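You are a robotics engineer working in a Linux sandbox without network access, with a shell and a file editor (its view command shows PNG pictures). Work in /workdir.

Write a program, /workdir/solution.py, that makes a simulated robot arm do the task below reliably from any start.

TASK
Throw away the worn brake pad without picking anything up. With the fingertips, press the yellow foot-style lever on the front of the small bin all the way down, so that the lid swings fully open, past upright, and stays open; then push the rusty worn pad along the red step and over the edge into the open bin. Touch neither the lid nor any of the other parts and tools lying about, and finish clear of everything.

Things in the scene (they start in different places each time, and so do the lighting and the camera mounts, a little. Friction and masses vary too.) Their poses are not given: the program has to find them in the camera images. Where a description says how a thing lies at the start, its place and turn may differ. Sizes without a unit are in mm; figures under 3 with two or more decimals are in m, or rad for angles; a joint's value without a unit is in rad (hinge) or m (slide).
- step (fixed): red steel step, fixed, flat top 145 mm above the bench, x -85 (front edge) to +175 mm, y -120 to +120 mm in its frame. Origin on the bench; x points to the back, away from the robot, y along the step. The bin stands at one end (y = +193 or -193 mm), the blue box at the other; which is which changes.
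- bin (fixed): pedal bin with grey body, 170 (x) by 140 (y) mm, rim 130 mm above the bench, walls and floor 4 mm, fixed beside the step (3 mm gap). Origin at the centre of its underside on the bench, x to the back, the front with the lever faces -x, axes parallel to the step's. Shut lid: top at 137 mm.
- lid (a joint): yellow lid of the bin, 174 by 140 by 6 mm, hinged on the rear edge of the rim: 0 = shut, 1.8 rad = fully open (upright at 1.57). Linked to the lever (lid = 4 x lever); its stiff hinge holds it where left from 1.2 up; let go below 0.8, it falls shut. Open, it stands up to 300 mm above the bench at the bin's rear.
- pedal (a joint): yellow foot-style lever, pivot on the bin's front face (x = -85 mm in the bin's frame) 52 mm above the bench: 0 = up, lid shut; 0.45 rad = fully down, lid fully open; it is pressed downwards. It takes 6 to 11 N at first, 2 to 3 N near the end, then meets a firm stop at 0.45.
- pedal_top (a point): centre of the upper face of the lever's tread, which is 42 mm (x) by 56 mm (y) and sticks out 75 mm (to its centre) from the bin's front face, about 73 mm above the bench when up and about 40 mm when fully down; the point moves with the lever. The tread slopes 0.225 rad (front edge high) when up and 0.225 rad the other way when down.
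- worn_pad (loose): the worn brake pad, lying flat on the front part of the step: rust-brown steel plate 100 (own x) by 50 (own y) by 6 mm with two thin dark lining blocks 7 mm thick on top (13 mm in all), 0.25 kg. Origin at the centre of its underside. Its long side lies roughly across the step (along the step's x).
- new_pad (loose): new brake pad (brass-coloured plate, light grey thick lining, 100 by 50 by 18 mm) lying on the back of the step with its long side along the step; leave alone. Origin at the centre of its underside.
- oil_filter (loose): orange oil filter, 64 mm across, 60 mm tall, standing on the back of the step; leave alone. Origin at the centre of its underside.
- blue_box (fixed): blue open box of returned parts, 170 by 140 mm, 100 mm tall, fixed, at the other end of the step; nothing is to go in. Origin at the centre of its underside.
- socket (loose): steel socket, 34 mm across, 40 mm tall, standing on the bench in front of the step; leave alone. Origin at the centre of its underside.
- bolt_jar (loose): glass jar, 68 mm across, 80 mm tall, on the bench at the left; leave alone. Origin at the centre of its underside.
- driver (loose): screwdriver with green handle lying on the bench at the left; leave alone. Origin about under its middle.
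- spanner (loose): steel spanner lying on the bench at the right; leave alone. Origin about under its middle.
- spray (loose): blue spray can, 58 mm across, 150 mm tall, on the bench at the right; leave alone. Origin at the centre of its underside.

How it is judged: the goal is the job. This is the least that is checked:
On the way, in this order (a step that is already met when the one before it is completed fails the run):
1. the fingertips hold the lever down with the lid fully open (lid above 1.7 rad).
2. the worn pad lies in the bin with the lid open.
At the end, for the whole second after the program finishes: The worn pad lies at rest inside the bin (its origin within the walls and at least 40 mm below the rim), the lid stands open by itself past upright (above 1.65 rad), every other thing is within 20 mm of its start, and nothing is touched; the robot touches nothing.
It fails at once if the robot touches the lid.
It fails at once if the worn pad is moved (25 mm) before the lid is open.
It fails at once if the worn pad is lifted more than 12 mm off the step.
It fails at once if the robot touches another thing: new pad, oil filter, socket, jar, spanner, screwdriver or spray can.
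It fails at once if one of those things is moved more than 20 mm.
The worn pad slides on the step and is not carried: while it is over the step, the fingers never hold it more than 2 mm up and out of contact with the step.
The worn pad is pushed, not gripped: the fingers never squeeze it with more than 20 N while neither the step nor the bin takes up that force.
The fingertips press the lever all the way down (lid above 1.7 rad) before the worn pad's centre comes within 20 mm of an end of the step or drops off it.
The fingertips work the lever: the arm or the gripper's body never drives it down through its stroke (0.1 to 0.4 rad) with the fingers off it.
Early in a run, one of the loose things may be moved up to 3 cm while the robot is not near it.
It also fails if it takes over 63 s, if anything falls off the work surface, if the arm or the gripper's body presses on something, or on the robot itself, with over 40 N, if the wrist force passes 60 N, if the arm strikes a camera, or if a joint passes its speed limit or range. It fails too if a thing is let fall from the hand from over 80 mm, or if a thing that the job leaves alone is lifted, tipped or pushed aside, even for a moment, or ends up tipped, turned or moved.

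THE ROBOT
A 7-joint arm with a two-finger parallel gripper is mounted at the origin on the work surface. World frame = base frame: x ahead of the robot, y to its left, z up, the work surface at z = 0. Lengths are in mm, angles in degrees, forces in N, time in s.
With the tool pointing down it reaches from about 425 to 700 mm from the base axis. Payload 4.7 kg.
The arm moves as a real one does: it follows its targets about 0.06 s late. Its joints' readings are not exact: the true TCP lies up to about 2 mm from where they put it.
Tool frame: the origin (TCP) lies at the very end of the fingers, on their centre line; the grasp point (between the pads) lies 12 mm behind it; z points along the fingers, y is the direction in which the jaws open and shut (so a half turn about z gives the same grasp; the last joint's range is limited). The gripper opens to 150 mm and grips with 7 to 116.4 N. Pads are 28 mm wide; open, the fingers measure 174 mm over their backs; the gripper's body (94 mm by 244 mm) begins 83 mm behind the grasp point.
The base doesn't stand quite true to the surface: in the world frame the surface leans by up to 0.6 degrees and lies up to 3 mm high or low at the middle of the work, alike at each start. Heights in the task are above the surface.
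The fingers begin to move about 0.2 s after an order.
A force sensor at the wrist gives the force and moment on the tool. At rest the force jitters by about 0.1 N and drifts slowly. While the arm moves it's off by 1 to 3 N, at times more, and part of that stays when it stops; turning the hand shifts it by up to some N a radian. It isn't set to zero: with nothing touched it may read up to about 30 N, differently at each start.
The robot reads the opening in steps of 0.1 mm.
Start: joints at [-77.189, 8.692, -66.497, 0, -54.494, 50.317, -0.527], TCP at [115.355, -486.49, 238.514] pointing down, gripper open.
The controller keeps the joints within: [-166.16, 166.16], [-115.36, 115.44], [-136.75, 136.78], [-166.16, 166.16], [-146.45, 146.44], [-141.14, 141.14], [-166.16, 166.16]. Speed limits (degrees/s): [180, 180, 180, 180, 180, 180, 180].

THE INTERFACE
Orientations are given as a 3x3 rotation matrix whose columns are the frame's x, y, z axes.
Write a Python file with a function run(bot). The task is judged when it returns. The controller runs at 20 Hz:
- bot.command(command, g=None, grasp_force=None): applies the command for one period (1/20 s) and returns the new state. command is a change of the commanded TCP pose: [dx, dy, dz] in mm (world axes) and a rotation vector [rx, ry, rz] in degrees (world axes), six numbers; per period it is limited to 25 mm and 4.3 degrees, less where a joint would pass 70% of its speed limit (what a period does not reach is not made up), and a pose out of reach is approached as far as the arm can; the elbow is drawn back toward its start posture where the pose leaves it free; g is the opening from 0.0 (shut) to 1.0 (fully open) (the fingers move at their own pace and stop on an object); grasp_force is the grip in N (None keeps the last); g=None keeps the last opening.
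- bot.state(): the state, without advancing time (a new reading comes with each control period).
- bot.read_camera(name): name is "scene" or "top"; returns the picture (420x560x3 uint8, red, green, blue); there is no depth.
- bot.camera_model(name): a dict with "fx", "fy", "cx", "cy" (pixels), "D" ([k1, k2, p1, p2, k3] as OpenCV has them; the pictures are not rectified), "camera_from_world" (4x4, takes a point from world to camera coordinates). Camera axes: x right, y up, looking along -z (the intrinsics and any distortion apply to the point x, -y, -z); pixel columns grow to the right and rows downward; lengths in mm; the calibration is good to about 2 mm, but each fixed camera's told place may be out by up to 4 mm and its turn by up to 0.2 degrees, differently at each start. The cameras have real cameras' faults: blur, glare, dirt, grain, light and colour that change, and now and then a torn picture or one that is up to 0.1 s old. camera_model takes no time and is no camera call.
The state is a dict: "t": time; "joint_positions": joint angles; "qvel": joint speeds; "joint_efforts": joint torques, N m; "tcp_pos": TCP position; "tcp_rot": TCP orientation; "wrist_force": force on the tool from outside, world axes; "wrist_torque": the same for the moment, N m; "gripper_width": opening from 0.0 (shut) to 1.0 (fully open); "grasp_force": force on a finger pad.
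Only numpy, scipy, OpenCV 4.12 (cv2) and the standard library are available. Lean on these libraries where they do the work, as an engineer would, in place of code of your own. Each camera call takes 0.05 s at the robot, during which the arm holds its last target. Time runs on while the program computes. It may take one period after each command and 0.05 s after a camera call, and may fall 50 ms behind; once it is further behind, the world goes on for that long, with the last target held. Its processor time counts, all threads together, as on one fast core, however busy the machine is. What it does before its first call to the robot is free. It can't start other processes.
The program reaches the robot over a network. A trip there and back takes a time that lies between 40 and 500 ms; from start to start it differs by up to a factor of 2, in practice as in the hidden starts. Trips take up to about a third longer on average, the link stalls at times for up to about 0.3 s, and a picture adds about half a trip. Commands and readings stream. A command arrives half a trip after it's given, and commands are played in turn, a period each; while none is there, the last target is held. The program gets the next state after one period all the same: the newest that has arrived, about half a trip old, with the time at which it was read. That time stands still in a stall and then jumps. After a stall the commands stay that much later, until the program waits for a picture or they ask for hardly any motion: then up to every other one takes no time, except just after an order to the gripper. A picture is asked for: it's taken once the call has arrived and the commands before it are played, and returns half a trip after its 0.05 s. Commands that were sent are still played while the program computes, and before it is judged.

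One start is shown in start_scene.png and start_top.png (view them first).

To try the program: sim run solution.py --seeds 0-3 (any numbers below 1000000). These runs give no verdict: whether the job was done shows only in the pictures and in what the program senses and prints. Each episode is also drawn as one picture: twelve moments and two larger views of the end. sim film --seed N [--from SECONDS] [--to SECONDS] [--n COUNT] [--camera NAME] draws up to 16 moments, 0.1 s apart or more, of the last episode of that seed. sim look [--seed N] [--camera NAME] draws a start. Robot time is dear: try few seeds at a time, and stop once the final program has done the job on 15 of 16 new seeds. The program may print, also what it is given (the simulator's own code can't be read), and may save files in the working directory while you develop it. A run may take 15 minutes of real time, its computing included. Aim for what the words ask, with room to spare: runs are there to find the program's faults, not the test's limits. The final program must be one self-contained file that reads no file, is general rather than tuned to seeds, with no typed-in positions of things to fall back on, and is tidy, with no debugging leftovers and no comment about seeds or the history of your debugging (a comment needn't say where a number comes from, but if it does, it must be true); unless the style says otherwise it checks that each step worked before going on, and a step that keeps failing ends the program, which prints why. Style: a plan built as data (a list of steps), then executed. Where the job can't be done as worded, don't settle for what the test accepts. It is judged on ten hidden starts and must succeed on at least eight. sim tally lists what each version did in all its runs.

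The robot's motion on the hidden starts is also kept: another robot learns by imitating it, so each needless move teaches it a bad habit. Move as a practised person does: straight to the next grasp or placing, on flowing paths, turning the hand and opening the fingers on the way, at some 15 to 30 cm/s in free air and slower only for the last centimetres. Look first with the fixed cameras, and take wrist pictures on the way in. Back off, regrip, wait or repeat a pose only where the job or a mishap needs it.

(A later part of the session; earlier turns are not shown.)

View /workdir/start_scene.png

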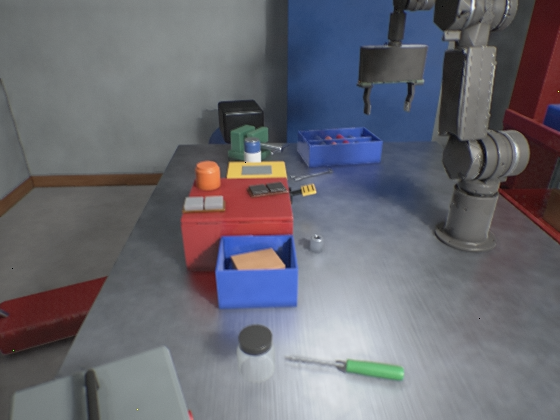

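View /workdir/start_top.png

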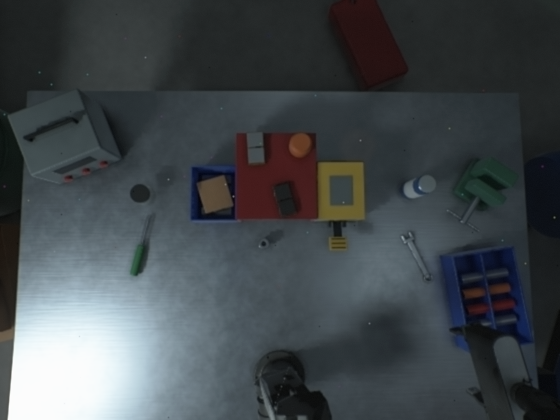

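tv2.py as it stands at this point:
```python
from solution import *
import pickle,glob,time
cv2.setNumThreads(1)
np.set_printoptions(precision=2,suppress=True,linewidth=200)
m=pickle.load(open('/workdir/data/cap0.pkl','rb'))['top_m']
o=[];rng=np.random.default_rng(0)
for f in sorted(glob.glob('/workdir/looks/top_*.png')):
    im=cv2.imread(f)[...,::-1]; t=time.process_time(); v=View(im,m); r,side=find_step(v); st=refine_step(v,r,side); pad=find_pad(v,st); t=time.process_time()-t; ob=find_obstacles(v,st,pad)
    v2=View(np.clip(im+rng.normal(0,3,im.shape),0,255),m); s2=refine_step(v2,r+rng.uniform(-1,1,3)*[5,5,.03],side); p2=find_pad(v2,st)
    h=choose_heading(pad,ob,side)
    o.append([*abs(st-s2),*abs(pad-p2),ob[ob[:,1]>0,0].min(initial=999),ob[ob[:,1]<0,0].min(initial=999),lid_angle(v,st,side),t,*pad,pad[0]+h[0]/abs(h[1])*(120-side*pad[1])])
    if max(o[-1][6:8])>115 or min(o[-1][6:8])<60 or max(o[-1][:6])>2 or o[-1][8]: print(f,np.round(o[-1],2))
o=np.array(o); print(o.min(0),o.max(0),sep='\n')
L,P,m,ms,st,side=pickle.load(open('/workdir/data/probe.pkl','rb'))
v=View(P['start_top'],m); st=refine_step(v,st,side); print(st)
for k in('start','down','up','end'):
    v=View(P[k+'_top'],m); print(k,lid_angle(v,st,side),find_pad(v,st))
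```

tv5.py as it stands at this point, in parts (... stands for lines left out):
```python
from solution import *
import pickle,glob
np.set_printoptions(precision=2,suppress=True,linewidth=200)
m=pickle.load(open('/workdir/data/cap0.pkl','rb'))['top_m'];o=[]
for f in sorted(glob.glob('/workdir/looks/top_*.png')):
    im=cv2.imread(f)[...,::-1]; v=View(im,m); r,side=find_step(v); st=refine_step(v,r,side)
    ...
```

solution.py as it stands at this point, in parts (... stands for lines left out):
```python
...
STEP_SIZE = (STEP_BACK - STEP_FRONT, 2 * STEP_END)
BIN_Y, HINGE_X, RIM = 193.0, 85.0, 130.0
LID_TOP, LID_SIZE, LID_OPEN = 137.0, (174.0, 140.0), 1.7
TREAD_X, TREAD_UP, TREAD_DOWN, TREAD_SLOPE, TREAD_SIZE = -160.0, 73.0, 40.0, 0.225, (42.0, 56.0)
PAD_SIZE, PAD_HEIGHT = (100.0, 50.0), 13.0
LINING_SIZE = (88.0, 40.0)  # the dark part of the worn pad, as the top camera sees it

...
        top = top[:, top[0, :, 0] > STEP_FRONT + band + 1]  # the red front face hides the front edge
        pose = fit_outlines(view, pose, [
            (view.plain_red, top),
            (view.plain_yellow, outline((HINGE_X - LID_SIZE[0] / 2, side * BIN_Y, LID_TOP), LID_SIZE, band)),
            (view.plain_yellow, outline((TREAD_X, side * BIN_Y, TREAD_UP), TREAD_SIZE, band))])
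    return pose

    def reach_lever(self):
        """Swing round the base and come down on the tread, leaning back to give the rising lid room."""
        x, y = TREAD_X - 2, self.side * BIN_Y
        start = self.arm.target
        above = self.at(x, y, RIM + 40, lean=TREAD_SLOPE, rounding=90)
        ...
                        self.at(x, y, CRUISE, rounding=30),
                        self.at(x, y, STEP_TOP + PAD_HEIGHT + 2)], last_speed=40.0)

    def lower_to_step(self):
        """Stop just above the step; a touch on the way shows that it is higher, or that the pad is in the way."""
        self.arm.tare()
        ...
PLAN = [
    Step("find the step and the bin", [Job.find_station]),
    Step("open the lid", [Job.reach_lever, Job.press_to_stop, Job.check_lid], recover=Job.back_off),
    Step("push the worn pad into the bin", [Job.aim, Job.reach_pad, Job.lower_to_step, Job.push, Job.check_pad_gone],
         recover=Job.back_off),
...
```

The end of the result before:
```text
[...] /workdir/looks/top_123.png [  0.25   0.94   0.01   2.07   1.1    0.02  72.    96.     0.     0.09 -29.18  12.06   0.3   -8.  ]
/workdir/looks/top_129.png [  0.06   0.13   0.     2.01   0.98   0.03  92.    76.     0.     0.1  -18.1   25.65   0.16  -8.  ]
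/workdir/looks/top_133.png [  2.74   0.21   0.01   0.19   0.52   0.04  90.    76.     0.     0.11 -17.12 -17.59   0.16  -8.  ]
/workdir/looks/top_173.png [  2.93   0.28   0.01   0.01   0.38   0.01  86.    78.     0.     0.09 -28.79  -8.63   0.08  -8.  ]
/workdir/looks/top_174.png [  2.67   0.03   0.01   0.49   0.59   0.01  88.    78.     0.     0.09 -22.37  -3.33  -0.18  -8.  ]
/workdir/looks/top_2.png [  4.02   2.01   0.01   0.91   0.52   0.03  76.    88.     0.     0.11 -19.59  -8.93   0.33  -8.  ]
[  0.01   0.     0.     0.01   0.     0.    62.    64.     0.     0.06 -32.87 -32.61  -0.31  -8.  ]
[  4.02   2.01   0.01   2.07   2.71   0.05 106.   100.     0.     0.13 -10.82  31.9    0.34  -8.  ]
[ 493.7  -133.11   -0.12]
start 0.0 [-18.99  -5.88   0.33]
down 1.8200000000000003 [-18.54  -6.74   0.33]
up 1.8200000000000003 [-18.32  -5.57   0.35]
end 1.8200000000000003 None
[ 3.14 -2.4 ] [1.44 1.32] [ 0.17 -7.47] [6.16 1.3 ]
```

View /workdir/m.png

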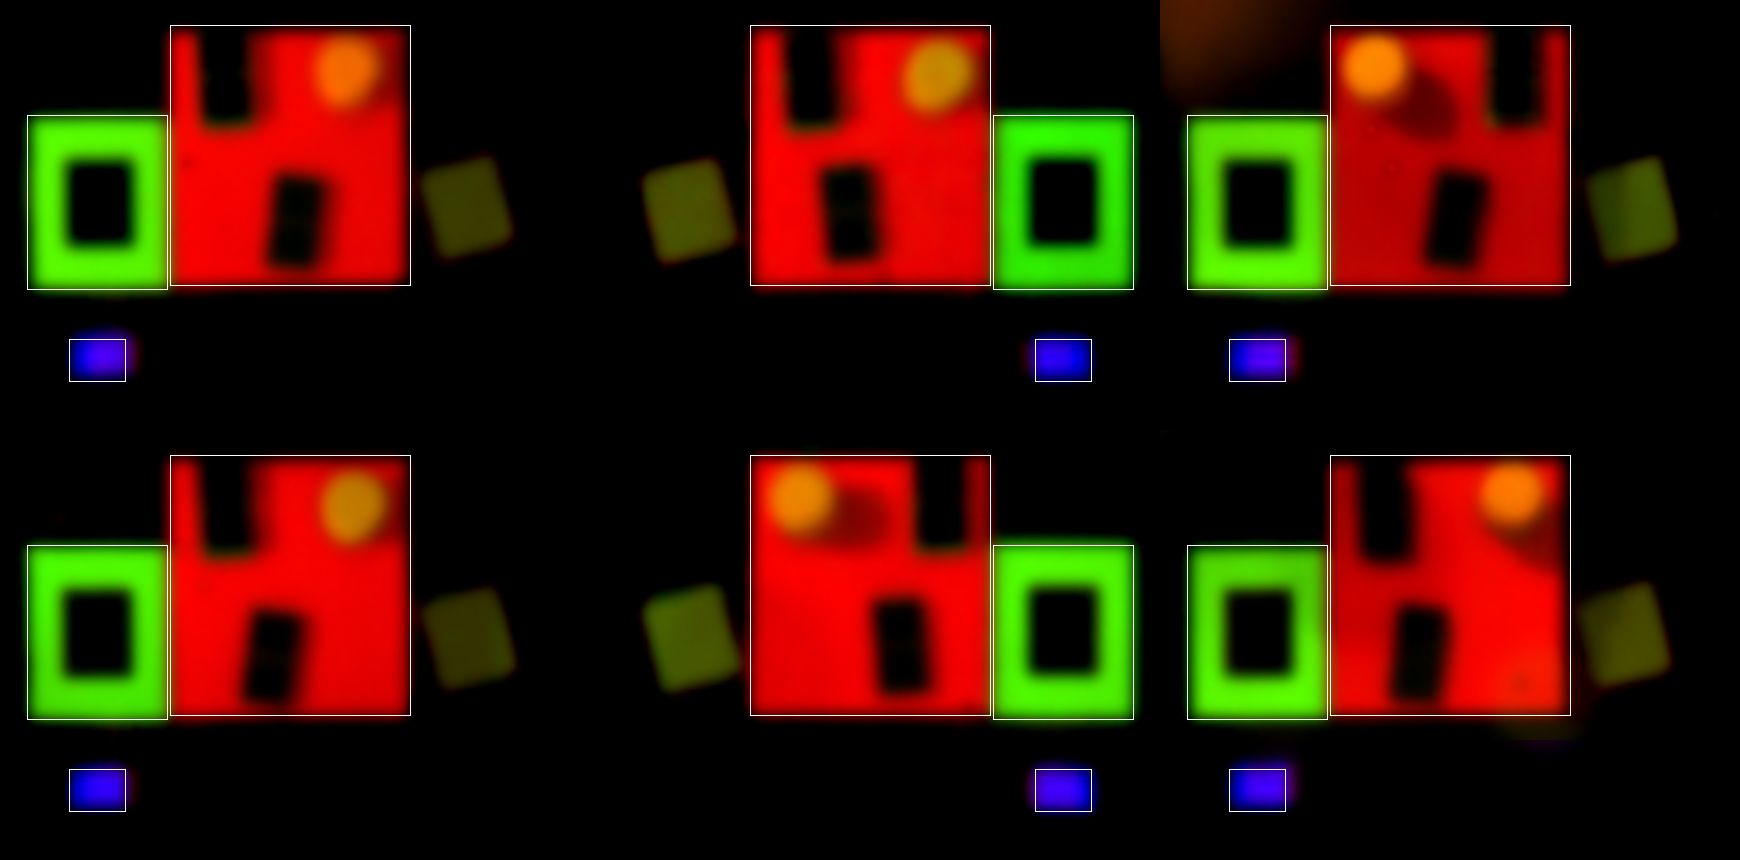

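```bash
cd /workdir; python3 - <<'E'
s=open('solution.py').read()
s=s.replace("TREAD_X, TREAD_UP, TREAD_DOWN, TREAD_SLOPE, TREAD_SIZE = -160.0, 73.0, 40.0, 0.225, (42.0, 56.0)\n",
"TREAD_UP, TREAD_DOWN, TREAD_SLOPE, TREAD_SIZE = 73.0, 40.0, 0.225, (42.0, 56.0)\nTREAD_X = STEP_FRONT - 75.0 * np.cos(TREAD_SLOPE)\n")
s=s.replace("outline((HINGE_X - LID_SIZE[0] / 2, side * BIN_Y, LID_TOP)","outline((0, side * BIN_Y, LID_TOP)")
s=s.replace("x, y = TREAD_X - 2, self","x, y = TREAD_X, self")
open('solution.py','w').write(s)
E
python3 tv5.py; python3 tv2.py | tail -7
cat > wrap.txt <<'E'

import pickle, os
_run = run
class Rec:
    def __init__(s,b): s.b=b; s.L=[]; s.P=[]; s.tag=''
    def state(s): return s.b.state()
    def camera_model(s,n): return s.b.camera_model(n)
    def read_camera(s,n):
        p=s.b.read_camera(n); s.P.append((s.tag,s.b.state()['t'],p)); return p
    def command(s,c,**k):
        st=s.b.command(c,**k); s.L.append((s.tag,np.array(c),st)); return st
def run(bot):
    r=Rec(bot); J=[]
    def tagged(a):
        def f(job):
            r.tag=a.__name__; J[:]=[job]
            if TOUCH and r.tag=='lower_to_step':
                job.arm.tare(); hit=job.arm.feel_down(138,10.,4.); job.push_height=job.arm.position[2]+3
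                print('touch',hit,job.arm.position.round(1)); return
            a(job)
        return f
    for s in PLAN: s.actions=[tagged(a) for a in s.actions]
    try: _run(r)
    finally:
        k=len([f for f in os.listdir('/workdir/data') if f.startswith('run')])
        pickle.dump((r.L,r.P,bot.camera_model('top'),J[0].step,J[0].side),open(f'/workdir/data/run{k}.pkl','wb')); print('log',k)
E
cat > an.py <<'E'
from solution import *
import pickle,sys
np.set_printoptions(precision=1,suppress=True,linewidth=200)
full='-v' in sys.argv
for k in [a for a in sys.argv[1:] if a!='-v']:
    L,P,m,st,side=pickle.load(open(f'data/run{k}.pkl','rb'))
    print('== run',k,st[:2],round(np.degrees(st[2]),1),side)
    for tag,t,p in P:
        v=View(p,m); pad=find_pad(v,st); print('  pic',tag,round(t,2),round(lid_angle(v,st,side),2),None if pad is None else pad*[1,1,57.3])
    f0=L[0][2]['wrist_force']; tg=np.array(START_TARGET); R={}
    for tag,c,s in L:
        tg=tg+c[:3]; p=within(st,s['tcp_pos']); f=turn(-st[2])@(s['wrist_force']-f0); R.setdefault(tag,[]).append([s['t'],*p,*f])
        if full: print(tag[:9],round(s['t'],2),within(st,tg),p,f,round(np.linalg.norm(c[:3])*20),round(np.linalg.norm(c[3:]),1),round(s['grasp_force'],1))
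    for tag,r in R.items():
        r=np.array(r); print('  ',tag,r[[0,-1],0],'end',r[-1,1:4],'minz',r[:,3].min().round(1),'F',r[:,4:].min(0),r[:,4:].max(0))
E
(cat solution.py; echo "TOUCH=True"; cat wrap.txt) > dev.py; sim run dev.py --seeds 5-5; python3 an.py 0 -v
```

```text
[ 4.75 -2.04] [1.44 1.28] [ 1.79 -6.84] [7.45 1.59]
[  0.02   0.01   0.     0.01   0.01   0.    62.    66.     0.     0.06 -30.59 -33.1   -0.31  -8.  ]
[  2.53   1.41   0.01   2.29   2.7    0.08 106.   102.     0.     0.15  -9.8   31.09   0.33  -8.  ]
[ 492.94 -132.93   -0.12]
start 0.0 [-18.    -5.74   0.34]
down 1.8200000000000003 [-17.62  -7.11   0.33]
up 1.8200000000000003 [-17.59  -5.84   0.36]
end 1.8200000000000003 None
seed 5: ran (14.92 s, 0.06 s of it while the program computed)
  peaks (forces smoothed over 0.04 s; joint_speed as a share of its limit): {'wrist_N': 27.42, 'joint_speed': 0.31}
  printed:
    touch True [477.4 113.3 144.9]
    Done: the lid stands open and the worn pad has gone over the edge.
    log 0
seed 5 drawn, picture: /workdir/pics/film_3_5.png
1 run
== run 0 [492.9 141. ] -3.7 1
  pic find_station 0.12 0.0 [-11.5  22.2  -3.7]
  pic find_station 0.5 0.0 [-11.6  22.2  -4.2]
  pic check_lid 6.66 1.84 [-11.8  21.9  -2.8]
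  pic check_pad_gone 13.56 1.84 None
reach_lev 0.54 [-335.6 -649.8  238.4] [-334.9 -646.3  230.6] [0. 0. 0.] 20 0.1 0.0
reach_lev 0.59 [-333.8 -647.4  238.1] [-335.  -646.   229.9] [-0.2  0.3 -2.3] 60 0.3 0.0
reach_lev 0.65 [-330.8 -643.5  237.6] [-335.  -646.3  230.5] [ 0.1 -0.   0.3] 100 0.6 0.0
reach_lev 0.7 [-326.6 -638.   236.9] [-334.9 -646.   230.6] [ 0.6 -1.6 -1.1] 139 0.8 0.0
reach_lev 0.73 [-321.2 -630.9  236. ] [-334.9 -645.2  230.8] [-0.2 -0.7 -1.8] 179 1.0 0.0
reach_lev 0.78 [-314.6 -622.2  234.8] [-335.  -644.2  232. ] [-1.6 -2.4 -0.7] 219 1.2 0.0
reach_lev 0.84 [-306.8 -612.   233.5] [-331.8 -639.5  233.1] [-0.8 -1.1 -0.5] 259 1.4 0.0
reach_lev 0.89 [-298.4 -600.9  232.1] [-325.2 -632.2  233. ] [-0.7 -1.1 -0.7] 279 1.5 0.0
reach_lev 0.94 [-290.  -589.8  230.7] [-316.2 -622.6  232. ] [-1.6 -1.2 -0.5] 279 1.5 0.0
reach_lev 1.0 [-281.6 -578.8  229.2] [-306.3 -610.2  230.6] [-0.5  0.9  0.7] 279 1.5 0.0
reach_lev 1.04 [-273.2 -567.6  227.9] [-299.4 -601.   229.7] [-1.2  0.6  0.1] 279 1.5 0.0
reach_lev 1.08 [-265.  -556.4  226.6] [-292.3 -591.7  228.7] [-2.   0.2 -0.1] 279 1.4 0.0
reach_lev 1.15 [-256.8 -545.2  225.4] [-281.  -576.7  227. ] [-0.6 -0.   1.5] 279 1.3 0.0
reach_lev 1.19 [-248.6 -533.9  224.2] [-274.1 -567.1  226. ] [-1.7  0.5  0.1] 279 1.3 0.0
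reach_lev 1.25 [-240.5 -522.6  223.1] [-264.7 -553.4  224.5] [-1.7 -0.3 -0.1] 279 1.2 0.0
reach_lev 1.3 [-232.4 -511.2  222.1] [-257.  -541.2  223.4] [-0.8  0.9 -0.5] 279 1.2 0.0
reach_lev 1.35 [-224.4 -499.8  221. ] [-249.4 -528.7  222.2] [-1.9  0.8 -1.4] 279 1.1 0.0
reach_lev 1.4 [-216.4 -488.4  220. ] [-241.2 -517.2  221.1] [-0.1 -1.5 -1. ] 279 1.1 0.0
reach_lev 1.43 [-208.5 -477.   219. ] [-235.6 -509.7  220.4] [-0.5 -1.  -1. ] 279 1.0 0.0
reach_lev 1.5 [-200.6 -465.5  218.1] [-224.7 -494.5  219.4] [-1.4  0.2 -0.1] 279 1.0 0.0
reach_lev 1.53 [-192.7 -454.   217.2] [-219.1 -487.5  218.7] [ 0.8 -1.5 -1.4] 279 1.0 0.0
reach_lev 1.59 [-184.8 -442.5  216.3] [-210.4 -474.4  217.6] [-1.   0.4 -0.8] 279 1.0 0.0
reach_lev 1.64 [-176.9 -431.   215.4] [-202.7 -462.9  216.6] [-0.5  0.7 -1.5] 279 0.9 0.0
reach_lev 1.7 [-169.1 -419.5  214.6] [-193.6 -449.6  215.6] [-1.6 -0.2 -0.9] 279 0.9 0.0
reach_lev 1.74 [-161.3 -407.9  213.7] [-187.2 -440.   214.8] [-1.5 -0.6  0. ] 279 0.9 0.0
reach_lev 1.8 [-153.5 -396.3  212.9] [-178.2 -426.5  213.8] [-1.1 -1.4 -1.3] 279 0.9 0.0
reach_lev 1.85 [-145.8 -384.7  212.1] [-170.5 -415.1  213. ] [-0.2 -0.7 -1.8] 279 0.9 0.0
reach_lev 1.9 [-138.6 -372.8  211.3] [-162.9 -403.6  212.2] [-0.8 -0.6 -0.9] 279 0.9 0.0
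reach_lev 1.94 [-131.7 -360.6  210.5] [-156.6 -394.   211.4] [-0.8 -0.5 -1. ] 279 0.9 0.0
reach_lev 1.98 [-125.3 -348.2  209.7] [-150.6 -384.2  210.7] [-1.  -1.1  0.2] 279 0.9 0.0
reach_lev 2.02 [-119.3 -335.6  208.9] [-144.8 -374.3  209.9] [-0.1 -0.3  0.4] 279 0.9 0.0
reach_lev 2.1 [-113.8 -322.8  208.1] [-135.2 -355.8  208.6] [ 0.2 -0.2 -0.6] 279 0.9 0.0
reach_lev 2.14 [-108.8 -309.8  207.3] [-133.2 -351.8  208.4] [-2.9 -3.5 -0.9] 279 0.9 0.0
reach_lev 2.19 [-104.2 -296.6  206.5] [-132.6 -350.4  207.7] [ -6.6 -11.4  -1. ] 279 0.9 0.0
reach_lev 2.25 [-100.2 -283.3  205.7] [-125.1 -334.   206.7] [-2.8 -4.  -0.4] 279 0.9 0.0
reach_lev 2.3 [ -96.6 -269.8  204.9] [-118.2 -317.6  205.7] [-1.9 -5.1 -1.3] 279 0.9 0.0
reach_lev 2.35 [ -93.6 -256.2  204.2] [-112.7 -302.   204.8] [-2.5 -1.1 -0.8] 279 0.9 0.0
reach_lev 2.4 [ -91.  -242.5  203.4] [-107.8 -287.4  204. ] [-0.6  1.  -0.6] 279 0.9 0.0
reach_lev 2.45 [ -89.  -228.7  202.6] [-104.3 -275.   203.3] [-1.4 -2.4 -0.2] 279 0.9 0.0
reach_lev 2.5 [ -87.5 -214.8  201.9] [-101.3 -262.1  202.4] [-1.2 -1.4 -0.3] 279 0.9 0.0
reach_lev 2.55 [ -86.5 -200.9  201.2] [ -98.5 -248.7  201.6] [-0.8 -1.5 -1. ] 279 0.9 0.0
reach_lev 2.6 [ -86.  -186.9  200.4] [ -96.2 -235.2  200.9] [-0.3 -0.8 -0. ] 279 0.9 0.0
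reach_lev 2.65 [ -85.9 -173.   199.7] [ -94.5 -221.5  200.1] [-1.2 -0.9  0.1] 279 0.9 0.0
reach_lev 2.7 [ -86.3 -159.   199. ] [ -93.2 -207.9  199.4] [-0.5 -0.6 -0.3] 279 0.9 0.0
reach_lev 2.75 [ -87.2 -145.1  198.4] [ -92.5 -194.2  198.6] [-1.1 -1.  -1.2] 279 0.9 0.0
reach_lev 2.8 [ -88.5 -131.2  197.7] [ -92.2 -180.5  197.9] [-0.5 -0.8 -0.9] 279 0.9 0.0
reach_lev 2.85 [ -90.3 -117.4  197. ] [ -92.4 -166.8  197.2] [-1.2 -0.9 -1.2] 279 0.8 0.0
reach_lev 2.9 [ -92.2 -103.6  196.4] [ -93.1 -153.1  196.5] [-0.3 -1.3 -1.2] 279 0.9 0.0
reach_lev 2.95 [-94.1 -89.7 195.7] [ -94.1 -139.4  195.8] [-0.3 -1.4 -0.5] 279 0.9 0.0
reach_lev 2.99 [-96.2 -75.9 195. ] [ -95.3 -128.1  195.3] [-1.  -2.3 -0. ] 279 0.9 0.0
reach_lev 3.04 [-98.3 -62.1 194.2] [ -97.2 -114.5  194.6] [-1.1 -1.4 -1.5] 279 0.9 0.0
reach_lev 3.1 [-100.4  -48.4  193.4] [-99.6 -98.7 194. ] [-1.9 -1.2 -1. ] 279 0.9 0.0
reach_lev 3.15 [-102.7  -34.6  192.6] [-101.6  -85.2  194.1] [-1.9 -2.7 -1.1] 279 1.0 0.0
reach_lev 3.19 [-105.   -20.8  191.7] [-103.2  -73.8  194.4] [-1.4 -2.3  1.4] 279 1.0 0.0
reach_lev 3.25 [-107.4   -7.1  190.8] [-105.8  -58.2  193.3] [-1.7 -1.   1.3] 279 1.0 0.0
reach_lev 3.3 [-109.9    6.6  189.9] [-108.9  -44.9  191.7] [-2.2 -1.3  1.5] 279 1.1 0.0
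reach_lev 3.35 [-112.5   20.3  188.9] [-111.8  -31.9  189.9] [-1.  -0.7  0.3] 279 1.1 0.0
reach_lev 3.4 [-115.2   34.   187.8] [-115.3  -19.1  187.5] [-2.2 -1.6 -1.3] 279 1.1 0.0
reach_lev 3.45 [-118.1   47.6  186.7] [-118.8   -6.3  185.3] [-3.8 -2.3 -1.7] 279 1.2 0.0
reach_lev 3.5 [-121.1   61.2  185.5] [-121.4    6.9  184. ] [-2.8 -2.1 -1.9] 279 1.2 0.0
reach_lev 3.54 [-124.2   74.7  184.2] [-123.4   18.   183.2] [-1.4 -2.1 -1.3] 279 1.3 0.0
reach_lev 3.59 [-127.6   88.2  182.8] [-126.    31.3  182.2] [-2.8 -1.1 -1.2] 279 1.3 0.0
reach_lev 3.65 [-131.2  101.6  181.4] [-129.3   46.8  180.8] [-2.1 -0.2 -2.4] 279 1.4 0.0
reach_lev 3.68 [-135.   115.   179.7] [-131.2   55.6  179.9] [-1.3 -0.5 -1.4] 279 1.5 0.0
reach_lev 3.68 [-138.9  128.2  177.7] [-131.2   55.6  179.9] [-1.3 -0.5 -1.4] 279 1.5 0.0
reach_lev 3.79 [-142.8  141.3  174.8] [-138.1   84.   177. ] [-1.  -2.6 -1.6] 279 1.5 0.0
reach_lev 3.85 [-146.6  154.2  170.9] [-141.8   99.   175.2] [-7.9  5.6 -4.3] 279 1.5 0.0
reach_lev 3.89 [-150.2  166.3  165.7] [-142.9  104.5  174.8] [-1.7 -1.2 -0.5] 273 1.4 0.0
reach_lev 3.95 [-153.1  176.1  159.7] [-143.6  113.7  172.9] [ 0.4 -6.1 -0.1] 237 1.1 0.0
reach_lev 4.0 [-155.2  183.3  153.1] [-147.7  127.6  170.2] [-4.   1.1 -0.9] 200 0.8 0.0
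reach_lev 4.05 [-156.7  188.4  146.1] [-152.6  142.4  166.7] [-1.1 -1.8  0.9] 176 0.6 0.0
reach_lev 4.1 [-157.7  191.5  138.4] [-157.6  156.3  162. ] [-2.8 -1.6 -0.2] 167 0.4 0.0
reach_lev 4.13 [-158.1  192.9  129.9] [-161.3  165.   158.3] [-4.3  0.4 -2.2] 173 0.2 0.0
reach_lev 4.2 [-158.1  193.   120. ] [-163.6  177.9  152.4] [-2.5 -2.7 -0.6] 197 0.0 0.0
reach_lev 4.25 [-158.1  193.   109. ] [-163.   185.9  148. ] [-2.   0.1  1.5] 220 0.0 0.0
reach_lev 4.29 [-158.1  193.    99.7] [-162.5  190.5  142.6] [-2.4 -0.2  0.8] 186 0.0 0.0
reach_lev 4.35 [-158.1  193.    92.4] [-162.1  192.7  133. ] [-1.9 -1.1  0.6] 146 0.0 0.0
reach_lev 4.4 [-158.1  193.    87.1] [-161.5  192.8  123.6] [-1.1 -1.8 -0. ] 106 0.0 0.0
reach_lev 4.45 [-158.1  193.    83.8] [-161.4  192.5  113. ] [-1.3 -0.6 -0.2] 66 0.0 0.0
reach_lev 4.5 [-158.1  193.    81.3] [-162.   191.7  102.4] [-2.4 -1.6 -3. ] 50 0.0 0.0
reach_lev 4.54 [-158.1  193.    78.8] [-162.5  191.1   95. ] [-3.6 -3.4 -3.2] 50 0.0 0.0
reach_lev 4.59 [-158.1  193.    76.3] [-162.   191.5   88.8] [-1.8 -2.9 -2.7] 50 0.0 0.0
reach_lev 4.62 [-158.1  193.    73.8] [-161.6  192.    85.9] [-1.4 -1.8 -2.6] 50 0.0 0.0
reach_lev 4.7 [-158.1  193.    71.3] [-160.5  193.2   82. ] [-2.1 -2.3 -1.4] 50 0.0 0.0
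reach_lev 4.75 [-158.1  193.    68.9] [-160.   193.9   80. ] [-2.4 -1.2 -0.8] 50 0.0 0.0
reach_lev 4.79 [-158.1  193.    66.4] [-159.6  194.    78. ] [-2.5 -2.3 -1.3] 50 0.0 0.2
reach_lev 4.85 [-158.1  193.    63.9] [-159.2  194.3   76.4] [-7.  -3.7 15. ] 50 0.0 8.6
reach_lev 4.9 [-158.1  193.    61.4] [-159.3  194.5   74.5] [-7.8 -3.5 10.2] 50 0.0 4.9
reach_lev 4.95 [-158.1  193.    58.9] [-159.4  194.5   71.8] [-6.1 -2.7  5.5] 50 0.0 2.5
reach_lev 5.0 [-158.1  193.    56.4] [-159.5  194.6   69.1] [-5.4 -2.5  7.3] 50 0.0 4.1
reach_lev 5.05 [-158.1  193.    53.9] [-159.8  194.6   66.5] [-7.3 -2.1  9.1] 50 0.0 5.4
reach_lev 5.1 [-158.1  193.    51.4] [-160.1  194.6   63.9] [-6.7 -1.7  7.5] 50 0.0 4.1
reach_lev 5.15 [-158.1  193.    48.9] [-160.3  194.6   61.3] [-6.2 -1.9  7. ] 50 0.0 3.6
reach_lev 5.19 [-158.1  193.    47. ] [-160.4  194.5   59.1] [-6.9 -2.1  6.4] 38 0.0 3.6
press_to_ 5.25 [-158.1  193.    47. ] [-160.4  194.5   56. ] [-6.9 -1.9  6.1] 0 0.0 3.6
press_to_ 5.29 [-158.1  193.    47. ] [-160.3  194.5   53.9] [-7.  -2.   5.1] 0 0.0 3.4
press_to_ 5.35 [-158.1  193.    47. ] [-160.3  194.5   50.8] [-6.  -1.3  3.6] 0 0.0 2.8
press_to_ 5.39 [-158.1  193.    47. ] [-160.2  194.5   48.8] [-4.8 -1.   1.4] 0 0.0 2.1
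press_to_ 5.45 [-158.1  193.    46.4] [-159.9  194.2   47.4] [-2.8 -1.6 -1.7] 12 0.0 0.7
press_to_ 5.5 [-158.1  193.    45.8] [-159.4  194.    47.4] [-2.3 -2.2 -1.1] 12 0.0 0.1
press_to_ 5.53 [-158.1  193.    45.2] [-159.1  193.8   47.5] [-1.9 -2.2 -1. ] 12 0.0 0.3
press_to_ 5.6 [-158.1  193.    44.6] [-158.9  193.8   47.3] [-4.  -2.6  2.5] 12 0.0 1.9
press_to_ 5.65 [-158.1  193.    44. ] [-158.8  193.8   46.7] [-4.5 -2.3  1.5] 12 0.0 1.7
press_to_ 5.7 [-158.1  193.    43.4] [-158.8  193.7   45.9] [-3.6 -2.3  1. ] 12 0.0 1.4
press_to_ 5.74 [-158.1  193.    42.8] [-158.8  193.7   45.4] [-3.5 -2.   1.2] 12 0.0 1.4
press_to_ 5.8 [-158.1  193.    42.2] [-158.7  193.7   44.7] [-3.3 -2.5  1.5] 12 0.0 1.3
press_to_ 5.85 [-158.1  193.    41.6] [-158.6  193.7   44.1] [-3.4 -2.3  1.7] 12 0.0 1.3
press_to_ 5.9 [-158.1  193.    41. ] [-158.6  193.7   43.4] [-3.9 -1.9  1.2] 12 0.0 1.2
press_to_ 5.94 [-158.1  193.    40.4] [-158.5  193.6   42.8] [-4.  -1.4  0.7] 12 0.0 1.1
press_to_ 5.97 [-158.1  193.    39.8] [-158.4  193.7   42.4] [-3.6 -1.4  0.7] 12 0.0 1.1
press_to_ 6.05 [-158.1  193.    39.2] [-158.2  193.6   41.4] [-3.  -1.3  0.4] 12 0.0 0.9
press_to_ 6.09 [-158.1  193.    38.6] [-158.1  193.5   40.8] [-3.  -1.2  0.2] 12 0.0 0.9
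press_to_ 6.15 [-158.1  193.    38. ] [-157.9  193.5   40.2] [-2.8 -1.2  0.2] 12 0.0 0.8
press_to_ 6.2 [-158.1  193.    37.4] [-157.8  193.4   39.5] [-2.8 -1.5  0. ] 12 0.0 0.7
press_to_ 6.24 [-158.1  193.    36.8] [-157.8  193.2   39. ] [-2.5 -1.4 -0.1] 12 0.0 0.6
press_to_ 6.3 [-158.1  193.    36.2] [-157.7  193.    38.3] [-2.4 -1.7 -0.3] 12 0.0 0.6
press_to_ 6.35 [-158.1  193.    35.6] [-157.7  192.9   37.7] [-3.3 -2.2  5.5] 12 0.0 4.7
press_to_ 6.4 [-158.1  193.    35. ] [-157.6  192.9   37.7] [-4.4 -2.7  6.9] 12 0.0 4.3
press_to_ 6.45 [-158.1  193.    34.4] [-157.6  193.    37.7] [-5.5 -3.4  9.5] 12 0.0 5.4
reach_pad 6.7 [-158.   192.9   35.4] [-157.6  193.    37.5] [-9.5 -5.2 21.1] 19 0.0 11.7
reach_pad 6.76 [-157.8  192.5   38.2] [-157.6  193.    37.5] [-9.5 -5.4 21.1] 58 0.1 11.8
reach_pad 6.8 [-157.3  191.8   42.9] [-157.6  193.    37.6] [-9.6 -5.3 21.2] 96 0.2 11.8
reach_pad 6.86 [-156.7  190.8   49.6] [-157.6  192.9   37.5] [-11.7  -4.1  21.6] 135 0.3 12.3
reach_pad 6.91 [-155.9  189.6   58.1] [-157.5  192.8   37.6] [-12.4   0.   13.6] 173 0.4 8.5
reach_pad 6.96 [-154.9  188.1   68.5] [-156.6  191.5   38.3] [-1.2  0.4 -4.4] 212 0.4 0.0
reach_pad 7.0 [-153.8  186.4   80.9] [-156.7  186.8   40.9] [-0.2 -0.6 -5.2] 250 0.5 0.0
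reach_pad 7.05 [-152.5  184.5   94.4] [-156.9  182.4   48. ] [-3.5 -4.  -3.9] 274 0.6 0.0
reach_pad 7.11 [-151.3  182.5  107.9] [-154.8  181.9   60.6] [-3.1 -2.2 -2.8] 275 0.6 0.0
reach_pad 7.16 [-150.   180.5  121.4] [-153.2  181.2   73.4] [-3.4 -2.1 -1.5] 275 0.6 0.0
reach_pad 7.21 [-148.   177.6  134.7] [-151.8  179.9   87.1] [-3.3 -1.4 -0.9] 274 0.6 0.0
reach_pad 7.25 [-145.3  173.3  147.2] [-150.4  178.6   98.6] [-1.8 -2.9 -0.1] 271 0.6 0.0
reach_pad 7.31 [-141.8  168.   158. ] [-148.5  176.5  114.6] [-2.8 -1.9 -1. ] 249 0.6 0.0
reach_pad 7.34 [-137.8  161.8  167. ] [-147.4  175.1  123.5] [-2.8 -1.9 -0.1] 234 0.5 0.0
reach_pad 7.4 [-133.   154.5  174.5] [-144.2  171.7  138.2] [-0.4 -4.4  1.5] 229 0.5 0.0
reach_pad 7.46 [-127.6  146.2  180.6] [-140.8  166.6  150. ] [-2.1 -1.5 -0.3] 233 0.5 0.0
reach_pad 7.5 [-121.4  136.6  185.2] [-137.8  161.3  157.5] [-1.3 -2.  -0.2] 247 0.5 0.0
reach_pad 7.56 [-114.2  125.7  188.3] [-132.2  153.2  166.9] [-2.7 -1.2  0.8] 269 0.5 0.0
reach_pad 7.6 [-106.8  114.2  189.8] [-127.7  146.6  172.3] [-2.4 -1.6 -0.1] 274 0.4 0.0
reach_pad 7.66 [-99.3 102.7 190. ] [-120.7  135.9  178.1] [-3.  -0.8 -0.1] 275 0.4 0.0
reach_pad 7.71 [-91.8  91.2 190. ] [-113.8  125.1  181.5] [-1.6 -2.2 -0. ] 275 0.4 0.0
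reach_pad 7.75 [-84.3  79.7 190. ] [-107.6  115.5  183.3] [-1.8 -1.5 -0.8] 275 0.4 0.0
reach_pad 7.81 [-76.8  68.2 190. ] [-98.9 101.8 184.7] [-1.5 -1.9 -0.9] 275 0.4 0.0
reach_pad 7.86 [-69.3  56.7 190. ] [-91.8  90.  185.6] [-2.  -3.  -0.8] 275 0.4 0.0
reach_pad 7.91 [-61.8  45.2 190. ] [-84.2  78.6 186.1] [ 0.2 -2.6 -0.5] 275 0.4 0.0
reach_pad 7.95 [-54.3  33.7 190. ] [-78.   68.9 186.2] [-0.9 -1.8 -1.2] 275 0.4 0.0
reach_pad 8.0 [-46.8  22.2 190. ] [-70.8  57.3 186.2] [-0.7 -1.7 -1.9] 275 0.4 0.0
reach_pad 8.06 [-39.3  10.7 190. ] [-62.3  43.8 186.2] [-0.5 -1.4 -0.7] 275 0.4 0.0
reach_pad 8.1 [-32.2  -0.1 190. ] [-56.3  34.1 186.1] [-1.5 -2.1 -1. ] 259 0.4 0.0
reach_pad 8.16 [-26.2  -9.4 189.8] [-48.2  20.4 186. ] [-1.1 -2.6 -0.7] 221 0.3 0.0
reach_pad 8.21 [-21.3 -16.9 188.5] [-41.4   8.7 185.8] [-1.2 -2.2 -1.1] 182 0.2 0.0
reach_pad 8.24 [-17.6 -22.6 186.2] [-37.    0.9 185.7] [-0.8 -1.3 -1.4] 144 0.2 0.0
reach_pad 8.31 [-15.2 -26.2 183. ] [-28.  -14.4 185.3] [-0.8 -1.3 -0.2] 108 0.1 0.0
reach_pad 8.36 [-13.9 -28.2 179. ] [-21.  -26.  184.4] [ 0.4 -3.2  0.7] 92 0.1 0.0
reach_pad 8.41 [-13.6 -28.7 174. ] [-15.1 -34.3 182.4] [-0.6 -2.5 -0.3] 101 0.0 0.0
reach_pad 8.44 [-13.6 -28.7 167.8] [-12.5 -35.8 180.5] [-0.1 -4.4 -0.7] 125 0.0 0.0
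reach_pad 8.51 [-13.6 -28.7 162.9] [-12.2 -35.2 177.2] [-1.3 -3.9 -2.6] 97 0.0 0.0
reach_pad 8.56 [-13.6 -28.7 160. ] [-11.9 -33.7 175.7] [-1.1 -0.8  1.2] 59 0.0 0.0
lower_to_ 8.6 [-13.6 -28.7 160. ] [-10.8 -32.8 172.3] [-1.  -0.9  2.1] 0 0.0 0.0
lower_to_ 8.66 [-13.6 -28.7 160. ] [-10.1 -32.  165.2] [ 0.3 -1.7 -3.3] 0 0.0 0.0
lower_to_ 8.71 [-13.6 -28.7 160. ] [-11.2 -31.8 161.3] [-0.2 -2.8 -3.1] 0 0.0 0.0
lower_to_ 8.76 [-13.6 -28.7 159.5] [-12.6 -31.6 160.3] [-1.2 -2.4 -1.6] 10 0.0 0.0
lower_to_ 8.79 [-13.6 -28.7 159. ] [-13.  -31.4 160.7] [-1.3 -2.4 -0.3] 10 0.0 0.0
lower_to_ 8.85 [-13.6 -28.7 158.5] [-13.2 -30.6 160.7] [-1.4 -2.4 -0.2] 10 0.0 0.0
lower_to_ 8.89 [-13.6 -28.7 158. ] [-13.1 -30.1 160.3] [-1.  -2.3 -0.7] 10 0.0 0.0
lower_to_ 8.96 [-13.6 -28.7 157.5] [-13.1 -29.5 159.8] [-1.4 -2.2 -0.2] 10 0.0 0.0
lower_to_ 9.01 [-13.6 -28.7 157. ] [-13.3 -29.3 159.1] [-1.4 -2.4 -0.8] 10 0.0 0.0
lower_to_ 9.06 [-13.6 -28.7 156.5] [-13.5 -29.1 158.6] [-1.6 -2.3 -0.6] 10 0.0 0.0
lower_to_ 9.11 [-13.6 -28.7 156. ] [-13.5 -28.9 158.1] [-1.4 -1.9 -0.4] 10 0.0 0.0
lower_to_ 9.15 [-13.6 -28.7 155.5] [-13.5 -28.8 157.7] [-1.3 -2.1 -0.3] 10 0.0 0.0
lower_to_ 9.2 [-13.6 -28.7 155. ] [-13.5 -28.7 157.1] [-1.1 -2.3 -0.2] 10 0.0 0.0
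lower_to_ 9.26 [-13.6 -28.7 154.5] [-13.6 -28.7 156.2] [-1.2 -2.3 -0.5] 10 0.0 0.0
lower_to_ 9.28 [-13.6 -28.7 154. ] [-13.7 -28.7 155.9] [-1.5 -2.3 -0.5] 10 0.0 0.0
lower_to_ 9.28 [-13.6 -28.7 153.5] [-13.7 -28.7 155.9] [-1.5 -2.3 -0.5] 10 0.0 0.0
lower_to_ 9.28 [-13.6 -28.7 153. ] [-13.7 -28.7 155.9] [-1.5 -2.3 -0.5] 10 0.0 0.0
lower_to_ 9.46 [-13.6 -28.7 152.5] [-13.8 -28.7 154.4] [-1.4 -2.2 -0.6] 10 0.0 0.0
lower_to_ 9.51 [-13.6 -28.7 152. ] [-13.7 -28.7 154.4] [-1.4 -2.4 -0.2] 10 0.0 0.0
lower_to_ 9.55 [-13.6 -28.7 151.5] [-13.5 -28.6 154.3] [-1.1 -2.2 -0.1] 10 0.0 0.0
lower_to_ 9.61 [-13.6 -28.7 151. ] [-13.7 -28.7 153.7] [-1.2 -2.4 -0.1] 10 0.0 0.0
lower_to_ 9.66 [-13.6 -28.7 150.5] [-13.9 -28.7 153.2] [-1.5 -2.4 -0.2] 10 0.0 0.0
lower_to_ 9.7 [-13.6 -28.7 150. ] [-13.7 -28.7 152.9] [-1.2 -2.1 -0. ] 10 0.0 0.0
lower_to_ 9.76 [-13.6 -28.7 149.5] [-13.4 -28.6 152.2] [-0.8 -2.1 -0.2] 10 0.0 0.0
lower_to_ 9.81 [-13.6 -28.7 149. ] [-13.6 -28.6 151.6] [-1.4 -2.2 -0.4] 10 0.0 0.0
lower_to_ 9.86 [-13.6 -28.7 148.5] [-13.6 -28.6 151.1] [-1.1 -2.1 -0.4] 10 0.0 0.0
lower_to_ 9.9 [-13.6 -28.7 148. ] [-13.5 -28.7 150.7] [-1.3 -1.9 -0.4] 10 0.0 0.0
lower_to_ 9.96 [-13.6 -28.7 147.5] [-13.6 -28.7 150.1] [-1.3 -2.1 -0.7] 10 0.0 0.0
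lower_to_ 10.01 [-13.6 -28.7 147. ] [-13.6 -28.7 149.5] [-1.2 -2.2 -0.6] 10 0.0 0.0
lower_to_ 10.06 [-13.6 -28.7 146.5] [-13.6 -28.7 149.1] [-1.  -2.4 -0.6] 10 0.0 0.0
lower_to_ 10.1 [-13.6 -28.7 146. ] [-13.6 -28.7 148.7] [-1.2 -2.1 -0.5] 10 0.0 0.0
lower_to_ 10.16 [-13.6 -28.7 145.5] [-13.6 -28.7 148.1] [-1.1 -2.2 -0.7] 10 0.0 0.0
lower_to_ 10.2 [-13.6 -28.7 145. ] [-13.6 -28.7 147.7] [-1.1 -2.2 -0.8] 10 0.0 0.0
lower_to_ 10.25 [-13.6 -28.7 144.5] [-13.6 -28.7 147.2] [-1.2 -2.4 -0.9] 10 0.0 0.0
lower_to_ 10.31 [-13.6 -28.7 144. ] [-13.6 -28.7 146.6] [-1.2 -2.2 -0.7] 10 0.0 0.0
lower_to_ 10.35 [-13.6 -28.7 143.5] [-13.6 -28.7 146.2] [-1.3 -2.1 -0.6] 10 0.0 0.0
lower_to_ 10.41 [-13.6 -28.7 143. ] [-13.6 -28.7 145.6] [-1.2 -2.2 -0.6] 10 0.0 0.0
lower_to_ 10.45 [-13.6 -28.7 142.5] [-13.6 -28.7 145.2] [-1.4 -2.  -0.7] 10 0.0 0.0
lower_to_ 10.49 [-13.6 -28.7 142. ] [-13.6 -28.7 144.9] [-1.6 -2.   4.2] 10 0.0 3.2
push 10.55 [-13.5 -27.9 142.6] [-13.5 -28.7 144.9] [-1.3 -2.1  2.7] 20 0.0 1.3
push 10.61 [-13.5 -25.6 144.3] [-13.5 -28.7 144.9] [-1.6 -2.3  6.3] 58 0.0 3.7
push 10.66 [-13.3 -21.7 146.8] [-13.5 -28.7 144.9] [-1.6 -2.4  7.5] 92 0.0 4.0
push 10.68 [-13.1 -17.1 147.9] [-13.4 -28.6 144.9] [-1.8 -2.2  8.9] 96 0.0 4.7
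push 10.76 [-13.  -12.1 147.9] [-13.5 -28.7 144.8] [-2.5 -2.6 12.7] 99 0.0 6.6
push 10.8 [-12.8  -7.2 147.9] [-13.5 -28.6 144.9] [-2.4 -3.4 12.7] 99 0.0 6.6
push 10.86 [-12.6  -2.3 147.9] [-13.5 -28.6 144.8] [-3.1 -4.6 15.3] 99 0.0 8.1
push 10.9 [-12.4   2.7 147.9] [-13.5 -28.6 144.9] [-2.4 -6.8  9.9] 99 0.0 5.3
push 10.96 [-12.2   7.6 147.9] [-14.  -24.5 145. ] [-0.3 -8.   4.6] 99 0.0 2.0
push 11.01 [-12.   12.6 147.9] [-14.5 -19.4 144.9] [-2.1 -3.   6.8] 99 0.0 3.7
push 11.05 [-11.8  17.5 147.9] [-14.6 -15.8 144.9] [-1.7 -3.4  8.6] 99 0.0 4.5
push 11.11 [-11.7  22.4 147.9] [-14.5 -10.7 144.9] [ -0.2 -12.8   7.9] 99 0.0 5.3
push 11.15 [-11.5  27.4 147.9] [-14.4  -6.7 144.8] [ -0.3 -12.1   7.9] 99 0.0 5.3
push 11.2 [-11.3  32.3 147.9] [-14.3  -1.8 144.9] [-1.  -9.7  8.8] 99 0.0 5.4
push 11.26 [-11.1  37.2 147.9] [-14.1   3.9 144.8] [-2.1 -7.8  8.6] 99 0.0 5.3
push 11.3 [-10.9  42.2 147.9] [-13.9   8.  144.8] [-2.  -7.9  8.5] 99 0.0 5.4
push 11.36 [-10.7  47.1 147.9] [-13.7  13.7 144.8] [-1.3 -8.9  8.5] 99 0.0 5.4
push 11.41 [-10.5  52.  147.9] [-13.5  18.5 144.8] [-1.6 -9.   9.1] 99 0.0 5.4
push 11.43 [-10.4  57.  147.9] [-13.4  21.  144.8] [-2.2 -9.   9.5] 99 0.0 5.5
push 11.51 [-10.2  61.9 147.9] [-13.1  28.3 144.8] [-1.7 -9.   8.7] 99 0.0 5.4
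push 11.56 [-10.   66.8 147.9] [-12.9  33.2 144.7] [-1.7 -9.   8.9] 99 0.0 5.5
push 11.61 [ -9.8  71.8 147.9] [-12.6  38.  144.7] [-1.  -8.4  9.2] 99 0.0 5.5
push 11.66 [ -9.6  76.7 147.9] [-12.4  42.9 144.7] [-1.7 -8.8  9.5] 99 0.0 5.5
push 11.69 [ -9.4  81.6 147.9] [-12.3  46.3 144.7] [-1.8 -9.4  9.7] 99 0.0 5.5
push 11.75 [ -9.3  86.6 147.9] [-12.   52.  144.7] [-2.2 -9.7  8.2] 99 0.0 5.5
push 11.77 [ -9.1  91.5 147.9] [-12.   53.6 144.7] [-2.3 -9.5  8.8] 99 0.0 5.5
push 11.86 [ -8.9  96.4 147.9] [-11.6  62.6 144.7] [ -1.8 -10.    9.3] 99 0.0 5.5
push 11.9 [ -8.7 101.4 147.9] [-11.4  66.6 144.6] [-1.6 -9.9  9. ] 99 0.0 5.5
push 11.96 [ -8.5 106.3 147.9] [-11.2  72.4 144.6] [-1.9 -9.1  9.2] 99 0.0 5.5
push 12.0 [ -8.3 111.3 147.9] [-11.1  76.5 144.6] [-1.3 -9.4  9.1] 99 0.0 5.5
push 12.05 [ -8.2 115.9 148.1] [-10.7  81.3 144.6] [-1.4 -8.8  9.1] 94 0.0 5.4
push 12.11 [ -8.4 119.2 149.6] [-10.5  87.  144.6] [-0.7 -9.   9.5] 72 0.0 5.3
push 12.16 [ -9.1 121.3 152.7] [-10.3  92.  144.5] [-1.6 -9.3  9.7] 78 0.0 5.1
push 12.21 [-10.3 122.9 158. ] [-10.1  96.9 144.5] [-1.1 -9.1  9.7] 112 0.0 4.8
push 12.26 [-11.9 124.9 165.1] [ -9.7 102.2 144.5] [-1.3 -7.   8.9] 150 0.0 4.6
push 12.3 [-13.7 126.9 171.9] [ -9.5 106.4 144.5] [-2.1 -6.1  7.7] 148 0.0 4.2
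push 12.33 [-16.8 128.5 177.6] [ -9.4 109.5 144.5] [-1.7 -4.2  4.3] 134 0.1 2.2
push 12.41 [-21.8 130.  182.5] [-11.3 118.8 145.4] [-5.3  5.4 -2.2] 143 0.1 0.0
push 12.46 [-29.1 131.4 186.6] [-11.5 123.3 149.8] [-2.2  1.6 -3.8] 168 0.2 0.0
push 12.51 [-38.8 132.5 189.7] [-12.3 126.9 157.3] [-1.1 -2.3 -0.4] 206 0.3 0.0
push 12.55 [-50.9 133.5 191.7] [-13.3 129.5 163.4] [-0.7 -1.8 -0.5] 245 0.4 0.0
push 12.6 [-64.6 134.1 192.7] [-15.9 131.3 169.7] [-0.1 -1.8 -0.3] 275 0.4 0.0
push 12.63 [-78.4 134.7 193.4] [-18.3 132.  173.6] [ 0.3 -2.  -1. ] 277 0.4 0.0
push 12.71 [-92.2 135.4 194.2] [-25.  132.5 183.4] [-1.5 -1.3 -0.8] 277 0.4 0.0
push 12.76 [-106.  136.  195.] [-30.6 131.6 190.4] [ 2.1 -2.5  2.1] 277 0.4 0.0
push 12.81 [-119.7  136.6  195.8] [-41.1 132.1 194.2] [ 1.1 -2.7  1.1] 277 0.4 0.0
push 12.86 [-133.5  137.2  196.5] [-55.3 133.9 195.6] [ 1.  -3.  -1.1] 277 0.4 0.0
push 12.91 [-147.3  137.8  197.3] [-71.8 136.9 196.4] [-1.4 -1.8 -2.1] 276 0.4 0.0
push 12.96 [-160.   138.4  198. ] [-87.4 138.2 197.3] [-1.4 -3.4 -1.3] 254 0.4 0.0
push 13.01 [-170.7  138.9  198.6] [-103.3  138.8  198.3] [-2.6 -2.6 -0.7] 215 0.3 0.0
push 13.05 [-179.4  139.3  199.1] [-116.3  139.3  199. ] [-2.9 -2.4 -1.5] 176 0.3 0.0
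push 13.11 [-186.2  139.6  199.5] [-132.9  140.8  199.9] [-0.9 -1.  -2.2] 137 0.2 0.0
push 13.15 [-191.1  139.8  199.8] [-144.7  141.6  200.7] [-2.2 -1.  -2. ] 98 0.2 0.0
push 13.2 [-194.   140.   199.9] [-158.6  142.5  201.7] [-3.8 -0.2 -3.1] 58 0.1 0.0
push 13.25 [-195.  140.  200.] [-170.5  142.8  202.5] [-3.  -1.3 -1.3] 20 0.0 0.0
   reach_lever [0.5 5.2] end [-160.4  194.5   59.1] minz 59.1 F [ -7.9 -11.4  -4.3] [ 0.8  5.6 15. ]
   press_to_stop [5.2 6.5] end [-157.6  193.    37.7] minz 37.7 F [-7.  -3.4 -1.7] [-1.9 -1.   9.5]
   reach_pad [6.7 8.6] end [-11.9 -33.7 175.7] minz 37.5 F [-12.4  -5.4  -5.2] [ 0.4  0.4 21.6]
   lower_to_step [ 8.6 10.5] end [-13.6 -28.7 144.9] minz 144.9 F [-1.6 -2.8 -3.3] [ 0.3 -0.9  4.2]
   push [10.6 13.2] end [-170.5  142.8  202.5] minz 144.5 F [ -5.3 -12.8  -3.8] [ 2.1  5.4 15.3]
```

View /workdir/pics/film_3_5.png

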